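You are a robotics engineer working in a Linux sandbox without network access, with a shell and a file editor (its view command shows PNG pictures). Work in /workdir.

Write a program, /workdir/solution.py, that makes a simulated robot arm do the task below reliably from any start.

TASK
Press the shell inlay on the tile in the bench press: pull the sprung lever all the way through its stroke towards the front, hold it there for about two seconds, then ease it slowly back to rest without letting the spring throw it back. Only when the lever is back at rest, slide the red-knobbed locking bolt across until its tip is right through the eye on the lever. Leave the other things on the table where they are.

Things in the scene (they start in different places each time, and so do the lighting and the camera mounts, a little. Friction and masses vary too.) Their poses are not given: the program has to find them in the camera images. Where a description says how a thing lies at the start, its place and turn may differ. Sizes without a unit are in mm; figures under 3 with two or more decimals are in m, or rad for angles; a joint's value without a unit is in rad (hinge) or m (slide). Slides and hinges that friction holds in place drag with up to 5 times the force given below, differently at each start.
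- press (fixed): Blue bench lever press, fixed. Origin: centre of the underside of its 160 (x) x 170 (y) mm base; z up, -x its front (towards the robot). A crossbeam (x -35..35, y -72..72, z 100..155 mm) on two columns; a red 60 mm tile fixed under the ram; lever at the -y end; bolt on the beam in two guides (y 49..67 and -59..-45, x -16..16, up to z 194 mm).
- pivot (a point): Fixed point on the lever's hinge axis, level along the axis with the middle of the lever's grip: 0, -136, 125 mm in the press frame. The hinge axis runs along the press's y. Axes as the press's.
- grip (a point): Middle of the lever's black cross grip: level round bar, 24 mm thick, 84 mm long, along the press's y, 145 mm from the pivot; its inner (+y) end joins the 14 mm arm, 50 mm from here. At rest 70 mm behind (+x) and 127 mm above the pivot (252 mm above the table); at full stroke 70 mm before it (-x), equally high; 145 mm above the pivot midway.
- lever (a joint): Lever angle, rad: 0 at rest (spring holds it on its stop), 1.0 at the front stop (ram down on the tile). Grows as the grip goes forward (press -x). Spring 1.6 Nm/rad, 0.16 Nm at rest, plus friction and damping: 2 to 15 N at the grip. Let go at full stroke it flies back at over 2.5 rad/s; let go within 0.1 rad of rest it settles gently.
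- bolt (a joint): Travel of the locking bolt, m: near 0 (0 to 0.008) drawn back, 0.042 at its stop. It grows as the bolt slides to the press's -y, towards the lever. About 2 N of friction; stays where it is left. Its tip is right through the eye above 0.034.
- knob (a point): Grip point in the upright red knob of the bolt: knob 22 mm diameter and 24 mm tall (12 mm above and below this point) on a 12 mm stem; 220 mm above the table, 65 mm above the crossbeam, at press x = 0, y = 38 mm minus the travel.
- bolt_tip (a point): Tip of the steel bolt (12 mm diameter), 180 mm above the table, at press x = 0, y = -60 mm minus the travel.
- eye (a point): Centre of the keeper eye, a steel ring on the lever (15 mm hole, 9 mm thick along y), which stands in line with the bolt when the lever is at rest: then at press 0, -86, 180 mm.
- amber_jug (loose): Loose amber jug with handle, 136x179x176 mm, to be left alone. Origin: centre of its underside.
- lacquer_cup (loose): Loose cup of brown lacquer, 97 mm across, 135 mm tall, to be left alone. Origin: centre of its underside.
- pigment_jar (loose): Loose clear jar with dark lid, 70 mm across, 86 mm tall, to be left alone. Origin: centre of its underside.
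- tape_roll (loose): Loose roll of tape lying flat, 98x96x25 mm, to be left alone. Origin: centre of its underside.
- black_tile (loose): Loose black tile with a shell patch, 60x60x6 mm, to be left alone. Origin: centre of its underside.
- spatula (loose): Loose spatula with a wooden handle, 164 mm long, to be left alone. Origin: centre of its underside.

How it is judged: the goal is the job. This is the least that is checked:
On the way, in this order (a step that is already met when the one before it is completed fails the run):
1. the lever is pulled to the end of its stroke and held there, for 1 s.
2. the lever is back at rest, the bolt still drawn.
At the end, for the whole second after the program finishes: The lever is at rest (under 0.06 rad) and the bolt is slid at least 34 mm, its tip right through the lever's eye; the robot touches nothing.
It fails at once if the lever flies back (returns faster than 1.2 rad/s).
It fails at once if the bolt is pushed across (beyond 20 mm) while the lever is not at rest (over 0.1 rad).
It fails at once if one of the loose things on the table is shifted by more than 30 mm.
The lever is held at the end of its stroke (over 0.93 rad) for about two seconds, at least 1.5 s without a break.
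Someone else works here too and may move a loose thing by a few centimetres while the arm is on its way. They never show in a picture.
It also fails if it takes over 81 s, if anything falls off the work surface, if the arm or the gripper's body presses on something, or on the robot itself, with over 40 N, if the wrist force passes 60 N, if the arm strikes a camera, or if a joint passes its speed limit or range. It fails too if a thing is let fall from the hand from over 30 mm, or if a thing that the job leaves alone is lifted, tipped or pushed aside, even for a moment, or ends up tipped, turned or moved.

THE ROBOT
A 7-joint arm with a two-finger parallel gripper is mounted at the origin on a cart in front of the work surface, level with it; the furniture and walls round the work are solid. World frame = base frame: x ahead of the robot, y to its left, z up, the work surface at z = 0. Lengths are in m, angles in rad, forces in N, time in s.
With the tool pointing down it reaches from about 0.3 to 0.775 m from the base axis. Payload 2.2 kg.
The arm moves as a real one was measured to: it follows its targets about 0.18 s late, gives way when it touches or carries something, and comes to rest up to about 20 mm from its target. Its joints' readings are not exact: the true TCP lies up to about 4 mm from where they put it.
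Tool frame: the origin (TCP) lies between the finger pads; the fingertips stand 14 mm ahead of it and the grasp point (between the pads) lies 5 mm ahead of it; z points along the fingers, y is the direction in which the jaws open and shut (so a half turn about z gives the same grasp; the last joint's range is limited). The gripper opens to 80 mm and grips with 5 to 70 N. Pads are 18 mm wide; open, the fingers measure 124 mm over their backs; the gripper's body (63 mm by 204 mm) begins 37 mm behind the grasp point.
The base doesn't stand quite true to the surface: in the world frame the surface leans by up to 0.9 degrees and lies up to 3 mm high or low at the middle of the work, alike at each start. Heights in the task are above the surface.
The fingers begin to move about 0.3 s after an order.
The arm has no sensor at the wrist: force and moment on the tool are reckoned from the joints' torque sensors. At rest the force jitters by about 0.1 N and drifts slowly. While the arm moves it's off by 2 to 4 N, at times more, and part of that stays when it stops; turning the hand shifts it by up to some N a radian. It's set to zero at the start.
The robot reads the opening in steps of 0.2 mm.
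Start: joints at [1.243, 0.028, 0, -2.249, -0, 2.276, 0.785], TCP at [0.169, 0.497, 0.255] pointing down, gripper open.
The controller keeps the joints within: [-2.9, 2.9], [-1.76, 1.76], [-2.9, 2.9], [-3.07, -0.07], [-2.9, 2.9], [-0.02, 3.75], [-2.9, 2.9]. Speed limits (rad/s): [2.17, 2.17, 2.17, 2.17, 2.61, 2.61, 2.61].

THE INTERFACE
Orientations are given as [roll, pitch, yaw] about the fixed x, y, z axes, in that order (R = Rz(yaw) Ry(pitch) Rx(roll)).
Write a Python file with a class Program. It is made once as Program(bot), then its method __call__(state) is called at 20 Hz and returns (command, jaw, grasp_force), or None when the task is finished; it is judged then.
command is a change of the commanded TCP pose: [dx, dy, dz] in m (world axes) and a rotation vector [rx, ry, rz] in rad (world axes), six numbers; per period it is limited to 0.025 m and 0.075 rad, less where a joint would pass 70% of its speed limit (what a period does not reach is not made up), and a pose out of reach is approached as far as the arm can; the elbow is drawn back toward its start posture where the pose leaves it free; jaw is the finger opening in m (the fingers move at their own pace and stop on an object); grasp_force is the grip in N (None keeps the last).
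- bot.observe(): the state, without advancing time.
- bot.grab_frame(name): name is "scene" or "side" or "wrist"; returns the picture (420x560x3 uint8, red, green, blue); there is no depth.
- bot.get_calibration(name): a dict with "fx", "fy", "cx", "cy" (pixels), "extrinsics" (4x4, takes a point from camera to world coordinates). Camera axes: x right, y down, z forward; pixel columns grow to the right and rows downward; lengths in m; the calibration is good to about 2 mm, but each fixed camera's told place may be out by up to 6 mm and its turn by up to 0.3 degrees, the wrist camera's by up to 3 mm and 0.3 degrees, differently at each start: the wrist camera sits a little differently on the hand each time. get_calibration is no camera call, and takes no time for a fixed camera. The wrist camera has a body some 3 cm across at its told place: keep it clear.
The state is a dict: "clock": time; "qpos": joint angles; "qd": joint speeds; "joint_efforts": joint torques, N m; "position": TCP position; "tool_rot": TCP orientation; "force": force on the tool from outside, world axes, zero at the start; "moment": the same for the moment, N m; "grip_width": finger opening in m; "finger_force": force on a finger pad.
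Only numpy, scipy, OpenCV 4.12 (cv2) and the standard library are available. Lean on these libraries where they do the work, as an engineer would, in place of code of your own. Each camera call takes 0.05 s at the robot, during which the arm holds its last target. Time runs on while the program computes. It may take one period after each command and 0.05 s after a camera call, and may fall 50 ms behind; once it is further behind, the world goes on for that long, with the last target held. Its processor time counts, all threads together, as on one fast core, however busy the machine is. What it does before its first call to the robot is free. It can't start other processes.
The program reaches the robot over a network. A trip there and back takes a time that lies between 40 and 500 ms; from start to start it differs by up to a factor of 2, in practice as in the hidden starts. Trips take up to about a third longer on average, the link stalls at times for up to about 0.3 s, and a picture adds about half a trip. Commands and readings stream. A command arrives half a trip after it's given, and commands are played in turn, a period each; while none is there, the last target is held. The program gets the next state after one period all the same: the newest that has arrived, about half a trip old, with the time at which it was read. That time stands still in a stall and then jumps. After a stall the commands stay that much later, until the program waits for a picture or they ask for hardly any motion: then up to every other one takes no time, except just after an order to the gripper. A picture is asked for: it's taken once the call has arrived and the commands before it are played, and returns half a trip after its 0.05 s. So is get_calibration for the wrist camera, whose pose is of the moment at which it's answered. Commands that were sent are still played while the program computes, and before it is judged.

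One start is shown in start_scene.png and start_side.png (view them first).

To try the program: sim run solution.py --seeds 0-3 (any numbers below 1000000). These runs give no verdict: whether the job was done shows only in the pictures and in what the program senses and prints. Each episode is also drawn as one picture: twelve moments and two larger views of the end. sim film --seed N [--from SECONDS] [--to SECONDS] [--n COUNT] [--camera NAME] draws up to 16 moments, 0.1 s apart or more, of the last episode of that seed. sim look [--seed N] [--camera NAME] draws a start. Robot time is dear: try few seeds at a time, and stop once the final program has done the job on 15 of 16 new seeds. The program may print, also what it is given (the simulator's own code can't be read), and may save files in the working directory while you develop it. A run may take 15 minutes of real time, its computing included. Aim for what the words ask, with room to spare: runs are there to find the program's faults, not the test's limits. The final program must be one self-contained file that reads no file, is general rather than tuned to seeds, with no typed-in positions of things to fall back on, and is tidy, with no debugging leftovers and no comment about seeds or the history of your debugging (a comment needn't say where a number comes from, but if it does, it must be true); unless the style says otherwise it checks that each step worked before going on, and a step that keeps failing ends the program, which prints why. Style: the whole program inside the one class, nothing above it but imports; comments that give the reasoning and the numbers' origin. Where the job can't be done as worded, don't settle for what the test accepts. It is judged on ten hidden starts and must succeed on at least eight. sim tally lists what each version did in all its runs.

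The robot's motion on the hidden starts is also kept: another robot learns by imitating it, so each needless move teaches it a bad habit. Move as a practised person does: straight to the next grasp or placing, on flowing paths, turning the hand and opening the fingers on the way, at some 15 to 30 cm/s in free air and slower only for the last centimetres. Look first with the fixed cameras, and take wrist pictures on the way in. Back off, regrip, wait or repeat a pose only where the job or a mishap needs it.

View /workdir/start_scene.png

View /workdir/start_side.png

```bash
cd /workdir; ls -la; sim --help; sim run --help; sim look --help; sim film --help; nproc; python3 -c "import cv2,scipy,numpy;print(cv2.__version__,scipy.__version__,numpy.__version__)"
```

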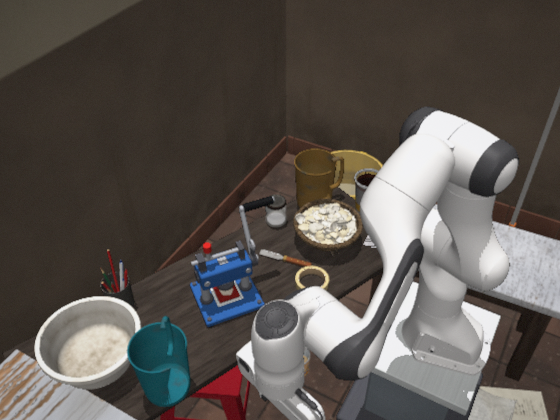

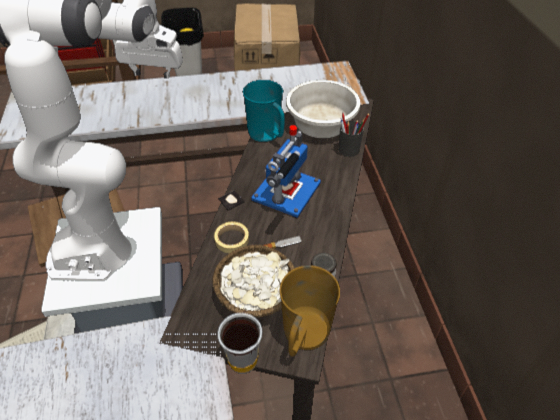

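```text
total 716
drwxr-xr-x  3 agent agent   4096 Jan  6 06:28 .
drwxr-xr-x 23 root  root    4096 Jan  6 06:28 ..
drwxr-xr-x  2 agent agent   4096 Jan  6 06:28 pics
-rw-r--r--  1 agent agent 349204 Jan  1  1970 start_scene.png
-rw-r--r--  1 agent agent 366511 Jan  1  1970 start_side.png
usage: sim [-h] {run,look,film,tally} ...

positional arguments:
  {run,look,film,tally}

options:
  -h, --help            show this help message and exit
usage: sim run [-h] [--seeds SEEDS] [--film] program

positional arguments:
  program

options:
  -h, --help     show this help message and exit
  --seeds SEEDS
  --film
usage: sim look [-h] [--seed SEED] [--camera CAMERA]

options:
  -h, --help       show this help message and exit
  --seed SEED
  --camera CAMERA
usage: sim film [-h] [--seed SEED] [--from START] [--to STOP] [--n N]
                [--camera CAMERA]

options:
  -h, --help       show this help message and exit
  --seed SEED
  --from START
  --to STOP
  --n N
  --camera CAMERA
4
4.12.0 1.16.1 2.3.5
```

```bash
cd /workdir; for s in 0 1 2 3; do sim look --seed $s; done; sim look --seed 0 --camera wrist; ls pics; sim tally
```

```text
picture: /workdir/pics/look_1.png
picture: /workdir/pics/look_2.png
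picture: /workdir/pics/look_3.png
picture: /workdir/pics/look_4.png
picture: /workdir/pics/look_5.png
look_1.png
look_2.png
look_3.png
look_4.png
look_5.png
no runs yet
```

View /workdir/pics/look_1.png

View /workdir/pics/look_2.png

View /workdir/pics/look_3.png

View /workdir/pics/look_5.png

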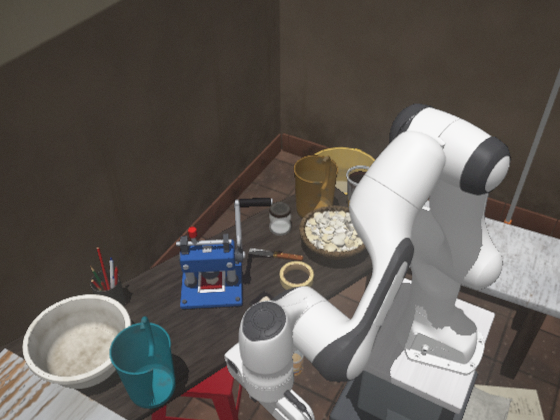

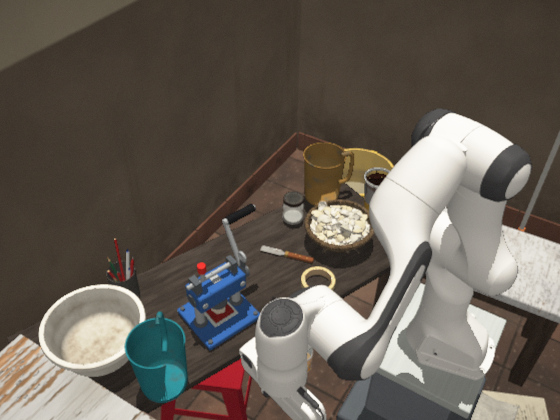

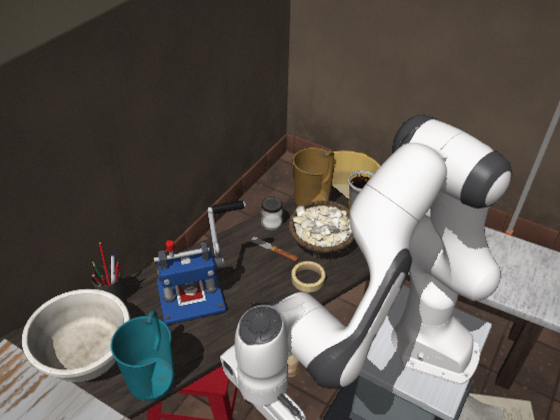

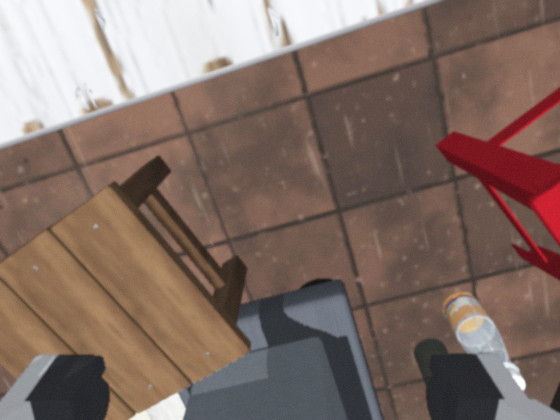

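```bash
cd /workdir; mkdir -p data; cat > cap.py <<'E'
import numpy as np, pickle, os, time
class Program:
    def __init__(s, bot):
        s.bot=bot
    def __call__(s, st):
        d={'st':st}
        for n in ['scene','side','wrist']:
            d[n]=(s.bot.grab_frame(n), s.bot.get_calibration(n))
            print(n, s.bot.observe()['clock'])
        k=len([f for f in os.listdir('data') if f.startswith('cap')])
        pickle.dump(d,open('data/cap_%d_%d.pkl'%(time.time()*1000,os.getpid()),'wb'))
        np.set_printoptions(precision=4,suppress=True)
        print(st)
        for n in ['scene','side','wrist']: print(n,d[n][1])
        return None
E
sim run cap.py --seeds 0-1; ls data
```

```text
seed 0: ran (2.19 s)
  peaks (forces smoothed over 0.04 s; joint_speed as a share of its limit): {'wrist_N': 0.04, 'joint_speed': 0.0}
  printed:
    scene 0.1917
    side 0.4333
    wrist 0.8167
    {'clock': 0.0, 'qpos': array([ 1.2429,  0.0324,  0.0001, -2.2493,  0.    ,  2.2766,  0.7854]), 'qd': array([-0.0024, -0.0011, -0.0019, -0.0003,  0.0008,  0.0042,  0.0007]), 'joint_efforts': array([  0.1524, -30.0635,   0.1807,  21.4257,   0.4722,   2.4394,
             0.0289]), 'position': array([0.1689, 0.4965, 0.2521]), 'tool_rot': array([-3.1416,  0.0051,  1.243 ]), 'force': array([0., 0., 0.]), 'moment': array([-0.0024, -0.0016, -0.0037]), 'finger_force': 0.0, 'grip_width': 0.08058499999999999}
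    scene {'fx': 567.6975896418303, 'fy': 567.6975896418303, 'cx': 269.79176262394355, 'cy': 213.1009605525732, 'extrinsics': array([[-0.8674, -0.3247,  0.3771, -0.1221],
           [-0.497 ,  0.6032, -0.6238,  0.9428],
           [-0.0249, -0.7285, -0.6846,  1.2589],
           [ 0.    ,  0.    ,  0.    ,  1.    ]])}
    side {'fx': 503.89014743107583, 'fy': 503.89014743107583, 'cx': 285.40045889213656, 'cy': 199.15513417002157, 'extrinsics': array([[ 0.9719, -0.1812,  0.1501,  0.3039],
           [-0.2351, -0.7165,  0.6568, -0.9165],
           [-0.0115, -0.6737, -0.7389,  1.1306],
           [ 0.    ,  0.    ,  0.    ,  1.    ]])}
    wrist {'fx': 450.88422951284576, 'fy': 450.88422951284576, 'cx': 281.3799041028358, 'cy': 211.94096119400047, 'extrinsics': array([[ 0.9464, -0.3018, -0.1149,  0.1971],
           [-0.3229, -0.8848, -0.3359,  0.5671],
           [-0.0003,  0.355 , -0.9349,  0.3291],
           [ 0.    ,  0.    ,  0.    ,  1.    ]])}
seed 1: ran (2.34 s)
  peaks (forces smoothed over 0.04 s; joint_speed as a share of its limit): {'wrist_N': 0.04, 'joint_speed': 0.0}
  printed:
    scene 0.2083
    side 0.5167
    wrist 0.9667
    {'clock': 0.0, 'qpos': array([ 1.2429,  0.0324,  0.0001, -2.2493,  0.    ,  2.2766,  0.7854]), 'qd': array([-0.002 , -0.0002,  0.0026,  0.0017,  0.0011,  0.0024,  0.0014]), 'joint_efforts': array([  0.1529, -30.0593,   0.1827,  21.4306,   0.4759,   2.441 ,
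             0.0289]), 'position': array([0.1689, 0.4965, 0.2521]), 'tool_rot': array([-3.1416,  0.0051,  1.243 ]), 'force': array([0., 0., 0.]), 'moment': array([ 0.0036, -0.0083,  0.0024]), 'finger_force': 0.0, 'grip_width': 0.08058499999999999}
    scene {'fx': 567.6975896418303, 'fy': 567.6975896418303, 'cx': 269.79176262394355, 'cy': 213.1009605525732, 'extrinsics': array([[-0.8456, -0.3591,  0.395 , -0.106 ],
           [-0.5337,  0.5831, -0.6124,  0.9612],
           [-0.0104, -0.7287, -0.6848,  1.2617],
           [ 0.    ,  0.    ,  0.    ,  1.    ]])}
    side {'fx': 503.89014743107583, 'fy': 503.89014743107583, 'cx': 285.40045889213656, 'cy': 199.15513417002157, 'extrinsics': array([[ 0.9773, -0.162 ,  0.1364,  0.3214],
           [-0.2118, -0.7414,  0.6368, -0.9115],
           [-0.002 , -0.6512, -0.7589,  1.1539],
           [ 0.    ,  0.    ,  0.    ,  1.    ]])}
    wrist {'fx': 450.88422951284576, 'fy': 450.88422951284576, 'cx': 281.3799041028358, 'cy': 211.94096119400047, 'extrinsics': array([[ 0.9464, -0.3018, -0.1149,  0.1971],
           [-0.3229, -0.8848, -0.3359,  0.5671],
           [-0.0003,  0.355 , -0.9349,  0.3291],
           [ 0.    ,  0.    ,  0.    ,  1.    ]])}
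2 run
cap_1799216958338_944.pkl
cap_1799216958350_943.pkl
```

```bash
cd /workdir; sim run cap.py --seeds 2-9 | grep -E "^seed|wrist 0|wrist 1"; cat > v.py <<'E'
import pickle,glob,cv2,numpy as np
rows=[]
for f in sorted(glob.glob('data/cap*')):
    d=pickle.load(open(f,'rb')); r=[]
    for n in ['scene','side']:
        im,c=d[n]; T=np.linalg.inv(c['extrinsics']); p=T@[0.55,0.08,0.12,1]
        u=int(c['fx']*p[0]/p[2]+c['cx']);v=int(c['fy']*p[1]/p[2]+c['cy'])
        r.append(cv2.resize(im[v-80:v+80,u-80:u+80],None,fx=2.5,fy=2.5,interpolation=cv2.INTER_CUBIC))
    rows.append(np.hstack(r))
cv2.imwrite('a.png',np.vstack([np.hstack(rows[i:i+2]) for i in range(0,6,2)])[...,::-1])
E
python3 v.py
```

View /workdir/a.png

```text
seed 2: ran (2.16 s)
    wrist 0.8
seed 3: ran (2.36 s)
    wrist 0.975
seed 4: ran (2.43 s)
    wrist 1.025
seed 5: ran (2.2 s)
    wrist 0.8333
seed 6: ran (2.05 s)
    wrist 0.7
seed 7: ran (2.26 s)
    wrist 0.8917
seed 8: ran (2.32 s)
    wrist 0.9417
seed 9: ran (2.01 s)
    wrist 0.6583
```

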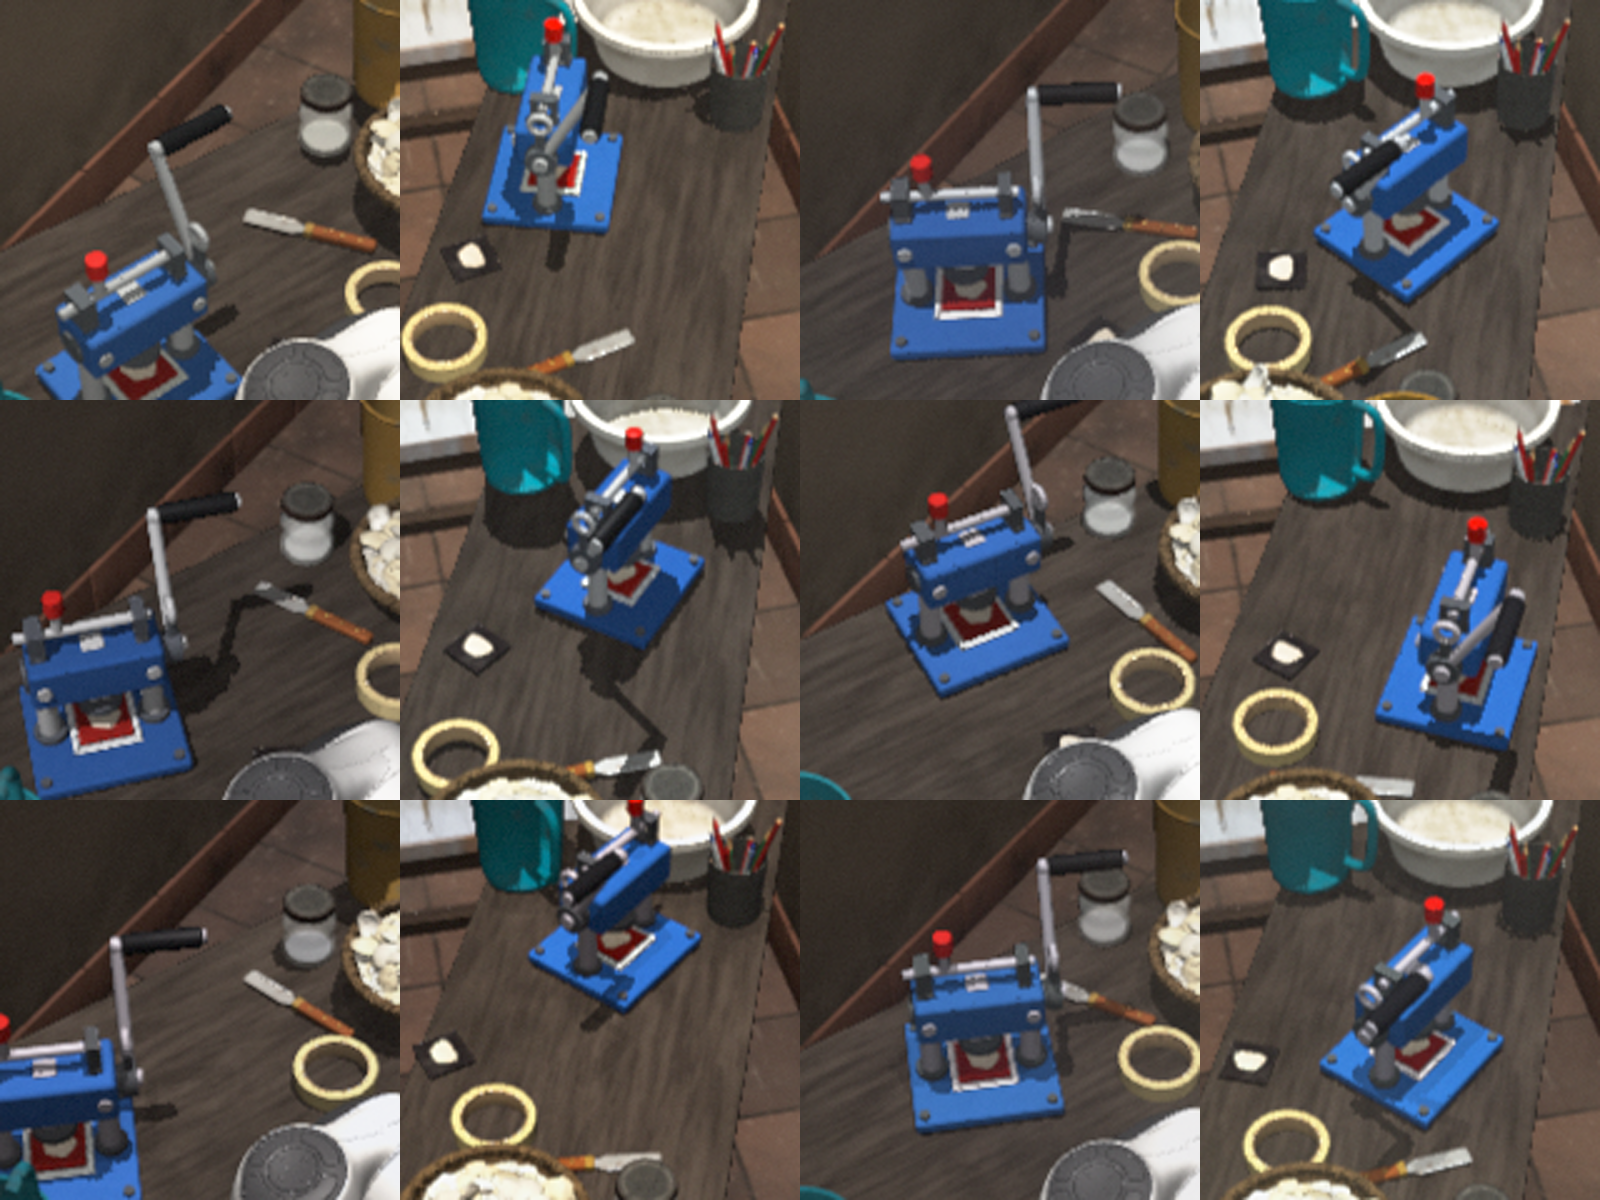

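```bash
cd /workdir; cat > vis.py <<'E'
import numpy as np, cv2, itertools, time
from scipy.optimize import least_squares
from scipy.ndimage import map_coordinates
from scipy.spatial.transform import Rotation as Rot
BOXES=[((-.08,.08),(-.085,.085),(0,.012)),((-.035,.035),(-.072,.072),(.1,.155))]
def place(pose,p): return Rot.from_euler('z',pose[3]).apply(p)+pose[:3]
def project(c,p):
    T=c['extrinsics']; q=(p-T[:3,3])@T[:3,:3]
    return q[...,:2]/q[...,2:]*[c['fx'],c['fy']]+[c['cx'],c['cy']]
def back(c,uv,z):
    T=c['extrinsics']; d=T[:3,:3]@[(uv[0]-c['cx'])/c['fx'],(uv[1]-c['cy'])/c['fy'],1]
    return T[:3,3]+d*(z-T[2,3])/d[2]
def blue(im):
    return cv2.inRange(cv2.cvtColor(im,cv2.COLOR_RGB2HSV),(101,120,35),(122,255,255))
def corners(b): return np.array(list(itertools.product(*b)))
def draw(im,c,pose,s=3):
    o=cv2.resize(im,None,fx=s,fy=s,interpolation=cv2.INTER_CUBIC)
    f=lambda p:tuple(np.round((project(c,place(pose,np.array(p)))+.5)*s-.5).astype(int))
    for b in BOXES:
        C=corners(b)
        for i,j in itertools.combinations(range(8),2):
            if (C[i]!=C[j]).sum()==1: cv2.line(o,f(C[i]),f(C[j]),(255,255,0),1)
    cv2.line(o,f([.07,-.094,.252]),f([.07,-.178,.252]),(0,255,0),1)
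    cv2.circle(o,f([0,.034,.22]),3,(0,255,0),-1)
    return o
def coarse(views):
    xy=[];ms=[]
    for im,c in views:
        m=blue(im); n,l,s,ce=cv2.connectedComponentsWithStats(cv2.dilate(m,np.ones((9,9))))
        k=1+np.argmax(s[1:,4]); m=(m>0)&(l==k); ms.append(m)
        v,u=np.nonzero(m); xy.append(back(c,(u.mean(),v.mean()),.06)[:2])
    xy=np.mean(xy,0)
    best=[]
    for yaw in np.radians(np.arange(-88,90,4)):
        pose=np.r_[xy,0,yaw]; sc=0
        for (im,c),m in zip(views,ms):
            r=np.zeros(m.shape,np.uint8)
            for b in BOXES: cv2.fillConvexPoly(r,cv2.convexHull(np.round(project(c,place(pose,corners(b)))).astype(np.int32)),1)
            sc+=(m&(r>0)).sum()/(m|(r>0)).sum()
        best.append((sc,yaw))
    best.sort(reverse=True)
    return np.r_[xy,0,best[0][1]],best
if __name__=='__main__':
    import glob,pickle
    rows=[]
    for f in sorted(glob.glob('data/cap*')):
        d=pickle.load(open(f,'rb')); V=[d['scene'],d['side']]
        pose,b=coarse(V); print(pose.round(3),np.round(b[:4],2).tolist())
        r=[]
        for im,c in V:
            im=im.copy(); im[blue(im)>0]=(80,140,255)
            o=draw(im,c,pose); u,v=(project(c,place(pose,[0,-.03,.12]))*3).astype(int)
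            r.append(o[v-200:v+200,u-200:u+200])
        rows.append(np.hstack(r))
    cv2.imwrite('a.png',np.vstack([np.hstack(rows[i:i+2]) for i in range(2,10,2)])[...,::-1])
E
python3 vis.py
```

View /workdir/a.png

```text
[ 0.513  0.241  0.    -0.349] [[1.03, -0.35], [1.03, -0.42], [1.03, -0.28], [1.02, -0.49]]
[ 0.565  0.136  0.    -0.977] [[1.09, -0.98], [1.08, -0.91], [1.07, -1.05], [1.06, -0.84]]
[ 0.594  0.208  0.    -0.768] [[1.04, -0.77], [1.03, -0.7], [1.02, -0.63], [1.02, -0.84]]
[ 0.605  0.039  0.    -0.489] [[1.07, -0.49], [1.07, -0.56], [1.05, -0.63], [1.04, -0.42]]
[ 0.61   0.261  0.    -0.559] [[0.95, -0.56], [0.95, -0.63], [0.94, -0.7], [0.94, -0.77]]
[ 0.566  0.091  0.    -0.768] [[1.05, -0.77], [1.04, -0.7], [1.04, -0.84], [1.03, -0.91]]
[ 0.63   0.189  0.    -0.838] [[1.07, -0.84], [1.07, -0.77], [1.06, -0.91], [1.05, -0.7]]
[ 0.493  0.248  0.    -0.349] [[0.99, -0.35], [0.99, -0.42], [0.98, -0.28], [0.98, -0.49]]
[ 0.497  0.18   0.    -0.349] [[0.78, -0.35], [0.78, -0.42], [0.77, -0.28], [0.76, -0.49]]
[ 0.557  0.183  0.    -0.349] [[1.08, -0.35], [1.07, -0.42], [1.05, -0.49], [1.05, -0.28]]
```

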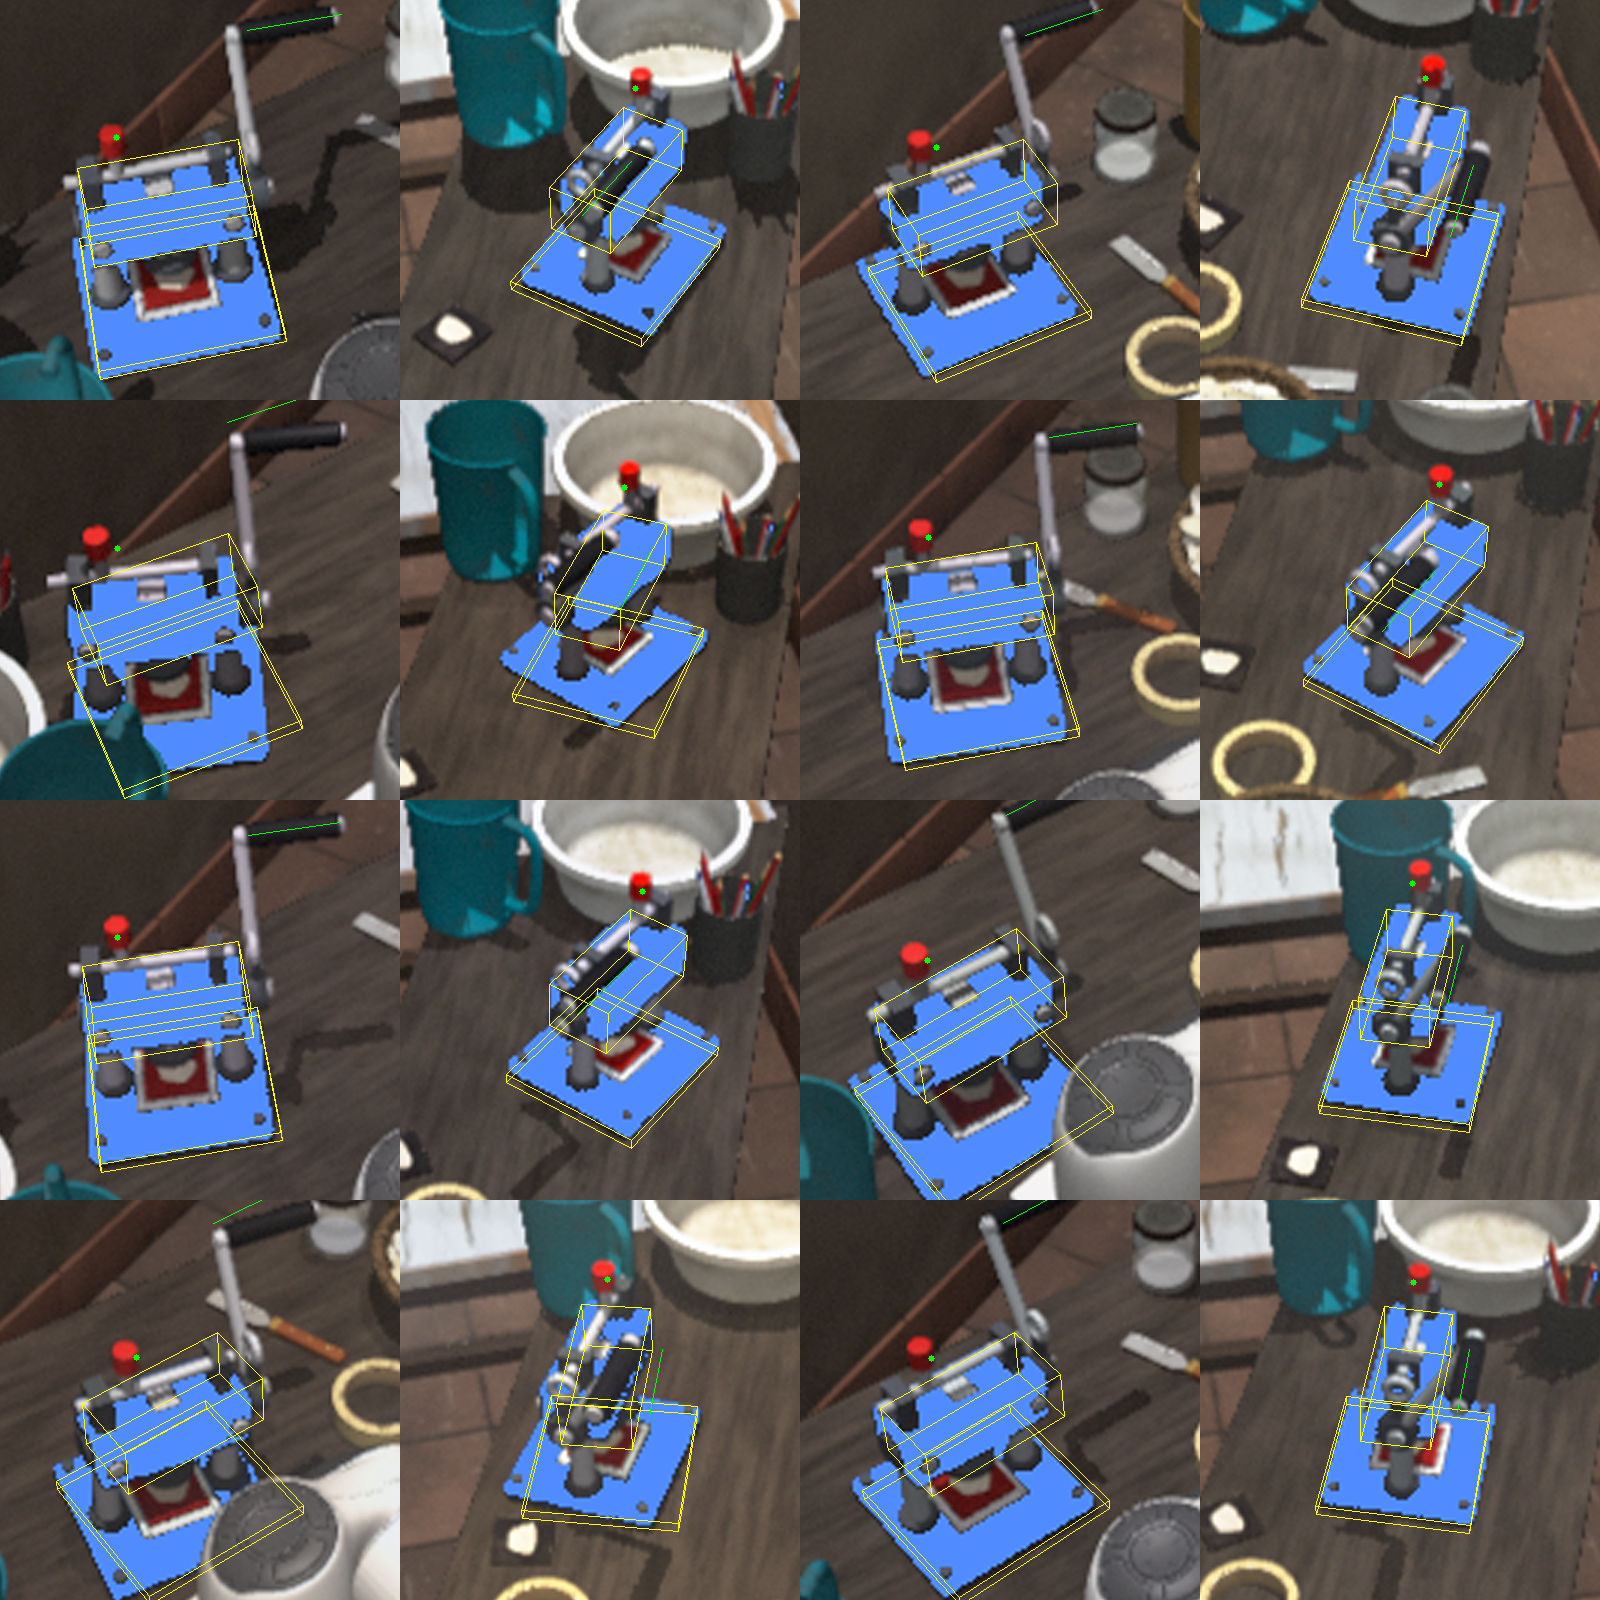

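```bash
cd /workdir; cat > kin.py <<'E'
import numpy as np
from scipy.spatial.transform import Rotation as Rot
DH=[(0,.333,0),(0,0,-np.pi/2),(0,.316,np.pi/2),(.0825,0,np.pi/2),(-.0825,.384,-np.pi/2),(0,0,np.pi/2),(.088,0,np.pi/2)]
Q0=np.array([1.243,0.028,0,-2.249,0,2.276,.785])
LO=np.array([-2.9,-1.76,-2.9,-3.07,-2.9,-.02,-2.9]);HI=np.array([2.9,1.76,2.9,-.07,2.9,3.75,2.9])
def fk(q):
    T=np.eye(4);Ts=[]
    for (a,d,al),t in zip(DH,q):
        c,s,ca,sa=np.cos(t),np.sin(t),np.cos(al),np.sin(al)
        T=T@np.array([[c,-s,0,a],[s*ca,c*ca,-sa,-d*sa],[s*sa,c*sa,ca,d*ca],[0,0,0,1]]);Ts.append(T)
    p=T[:3,3]+T[:3,2]*(.107+.1034);R=T[:3,:3]@Rot.from_euler('z',-np.pi/4).as_matrix()
    J=np.array([np.r_[np.cross(t[:3,2],p-t[:3,3]),t[:3,2]] for t in Ts]).T
    return p,R,J
def ik(q,p,R,n=25):
    q=q.copy()
    for i in range(n):
        pp,RR,J=fk(q);e=np.r_[p-pp,Rot.from_matrix(R@RR.T).as_rotvec()]
        Ji=J.T@np.linalg.inv(J@J.T+1e-4*np.eye(6))
        q+=np.clip(Ji@e,-.3,.3)+(np.eye(7)-Ji@J)@(Q0-q)*np.array([0,0,1,0,0,0,0])*.3
    return q,np.linalg.norm(e)
if __name__=='__main__':
    np.set_printoptions(precision=2,suppress=True,linewidth=150)
    print(fk(np.array([ 1.2429,  0.0324,  0.0001, -2.2493,  0.    ,  2.2766,  0.7854]))[0].tolist())
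    for x,y,yaw in [(.48,.02,-.25),(.48,.02,-1.05),(.48,.15,-.25),(.48,.15,-1.05),(.64,.02,-.25),(.64,.28,-.25),(.64,.28,-1.05),(.56,.15,-.65)]:
        print(x,y,yaw);q=Q0
        Rp=Rot.from_euler('z',yaw)
        for a,t in [(.5,0),(.5,.5),(0,0),(-.5,-.5),(-.5,-.3)]:
            p=Rp.apply([.15*np.sin(a),-.136,.125+.15*np.cos(a)])+[x,y,0]
            R=(Rp*Rot.from_euler('y',t)*Rot.from_euler('xyz',[np.pi,0,np.pi/2])).as_matrix()
            q,e=ik(q,p,R);print('   ',a,t,q,round(e,4),round(np.minimum(q-LO,HI-q).min(),2))
E
python3 kin.py
python3 - <<'E'
import pickle,glob,cv2,numpy as np
d=pickle.load(open(sorted(glob.glob('/workdir/data/cap*'))[1],'rb'))
cv2.imwrite('/workdir/a.png',cv2.resize(np.hstack([d['scene'][0],d['side'][0]]),None,fx=1.6,fy=1.6,interpolation=cv2.INTER_CUBIC)[...,::-1])
E
```

View /workdir/a.png

```text
[0.1688460405447554, 0.4965125798399416, 0.24726456601455524]
0.48 0.02 -0.25
    0.5 0 [ 0.46  0.05 -0.7  -2.22  0.04  2.25 -0.81] 0.0059 0.85
    0.5 0.5 [ 0.14  0.37 -0.43 -1.76  0.12  1.59 -0.88] 0.0008 1.31
    0 0 [ 0.63 -0.3  -0.87 -2.43 -0.28  2.21 -0.57] 0.0099 0.64
    -0.5 -0.5 [ 0.2  -0.62 -0.66 -2.94 -0.95  2.81 -0.13] 0.0065 0.13
    -0.5 -0.3 [ 0.37 -0.64 -0.72 -2.84 -0.72  2.53 -0.28] 0.0004 0.23
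0.48 0.02 -1.05
    0.5 0 [ 0.45 -0.41 -0.72 -2.59 -0.34  2.25  0.26] 0.0016 0.48
    0.5 0.5 [ 0.57 -0.13 -0.95 -2.33  0.21  1.85 -0.19] 0.0079 0.74
    0 0 [ 0.43 -0.58 -0.56 -2.7  -0.36  2.16  0.42] 0.0022 0.37
    -0.5 -0.5 [ 0.39 -0.69 -0.17 -2.94 -0.78  2.23  1.02] 0.0051 0.13
    -0.5 -0.3 [ 0.41 -0.69 -0.28 -2.91 -0.6   2.24  0.83] 0.0009 0.16
0.48 0.15 -0.25
    0.5 0 [ 0.64 -0.01 -0.63 -2.27 -0.01  2.27 -0.53] 0.0036 0.8
    0.5 0.5 [ 0.33  0.3  -0.4  -1.84  0.19  1.62 -0.68] 0.0011 1.23
    0 0 [ 0.74 -0.3  -0.69 -2.47 -0.24  2.22 -0.31] 0.0054 0.6
    -0.5 -0.5 [ 0.39 -0.61 -0.39 -2.95 -0.94  2.72  0.29] 0.0066 0.12
    -0.5 -0.3 [ 0.55 -0.6  -0.5  -2.86 -0.67  2.51  0.06] 0.0004 0.21
0.48 0.15 -1.05
    0.5 0 [ 0.58 -0.41 -0.54 -2.64 -0.27  2.26  0.52] 0.0006 0.43
    0.5 0.5 [ 0.72 -0.27 -0.82 -2.46  0.24  1.99  0.08] 0.0039 0.61
    0 0 [ 0.62 -0.52 -0.4  -2.69 -0.24  2.2   0.68] 0.0021 0.38
    -0.5 -0.5 [ 0.7  -0.45 -0.08 -2.74 -0.64  2.13  1.29] 0.0032 0.33
    -0.5 -0.3 [ 0.68 -0.49 -0.15 -2.76 -0.47  2.21  1.11] 0.0007 0.31
0.64 0.02 -0.25
    0.5 0 [ 0.05  0.51 -0.29 -1.56  0.16  2.05 -0.82] 0.0051 1.25
    0.5 0.5 [-0.18  0.99 -0.05 -0.68  0.06  1.17 -0.74] 0.0143 0.61
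    0 0 [ 0.24  0.28 -0.45 -1.87  0.14  2.12 -0.81] 0.001 1.2
    -0.5 -0.5 [ 0.59 -0.07 -0.8  -2.52 -0.35  2.96 -0.43] 0.0039 0.55
    -0.5 -0.3 [ 0.59 -0.04 -0.76 -2.4  -0.11  2.67 -0.62] 0.0013 0.67
0.64 0.28 -0.25
    0.5 0 [ 0.37  0.5  -0.22 -1.56  0.12  2.05 -0.41] 0.0032 1.26
    0.5 0.5 [ 0.11  1.03  0.05 -0.62  0.16  1.18 -0.37] 0.0002 0.55
    0 0 [ 0.53  0.29 -0.32 -1.84  0.1   2.11 -0.36] 0.0001 1.23
    -0.5 -0.5 [ 0.77  0.01 -0.47 -2.38 -0.69  2.74  0.36] 0.0009 0.69
    -0.5 -0.3 [ 0.77  0.03 -0.45 -2.31 -0.27  2.57  0.  ] 0.0 0.76
0.64 0.28 -1.05
    0.5 0 [ 0.69  0.18 -0.44 -2.05  0.1   2.21  0.46] 0.0009 1.02
    0.5 0.5 [ 0.45  0.29 -0.35 -1.89  0.58  1.88  0.1 ] 0.0 1.18
    0 0 [ 0.79  0.11 -0.41 -2.08  0.05  2.18  0.61] 0.0004 0.99
    -0.5 -0.5 [ 1.01  0.17 -0.38 -2.09 -0.51  2.11  1.2 ] 0.0001 0.98
    -0.5 -0.3 [ 0.95  0.13 -0.37 -2.11 -0.31  2.19  1.04] 0.0 0.96
0.56 0.15 -0.65
    0.5 0 [ 0.59  0.05 -0.59 -2.21  0.04  2.25 -0.17] 0.0022 0.86
    0.5 0.5 [ 0.28  0.32 -0.41 -1.83  0.36  1.66 -0.4 ] 0.0007 1.24
    0 0 [ 0.71 -0.17 -0.62 -2.37 -0.12  2.23  0.04] 0.0025 0.7
    -0.5 -0.5 [ 0.58 -0.36 -0.31 -2.71 -0.89  2.48  0.83] 0.0048 0.36
    -0.5 -0.3 [ 0.64 -0.35 -0.4  -2.66 -0.59  2.44  0.56] 0.0003 0.41
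```

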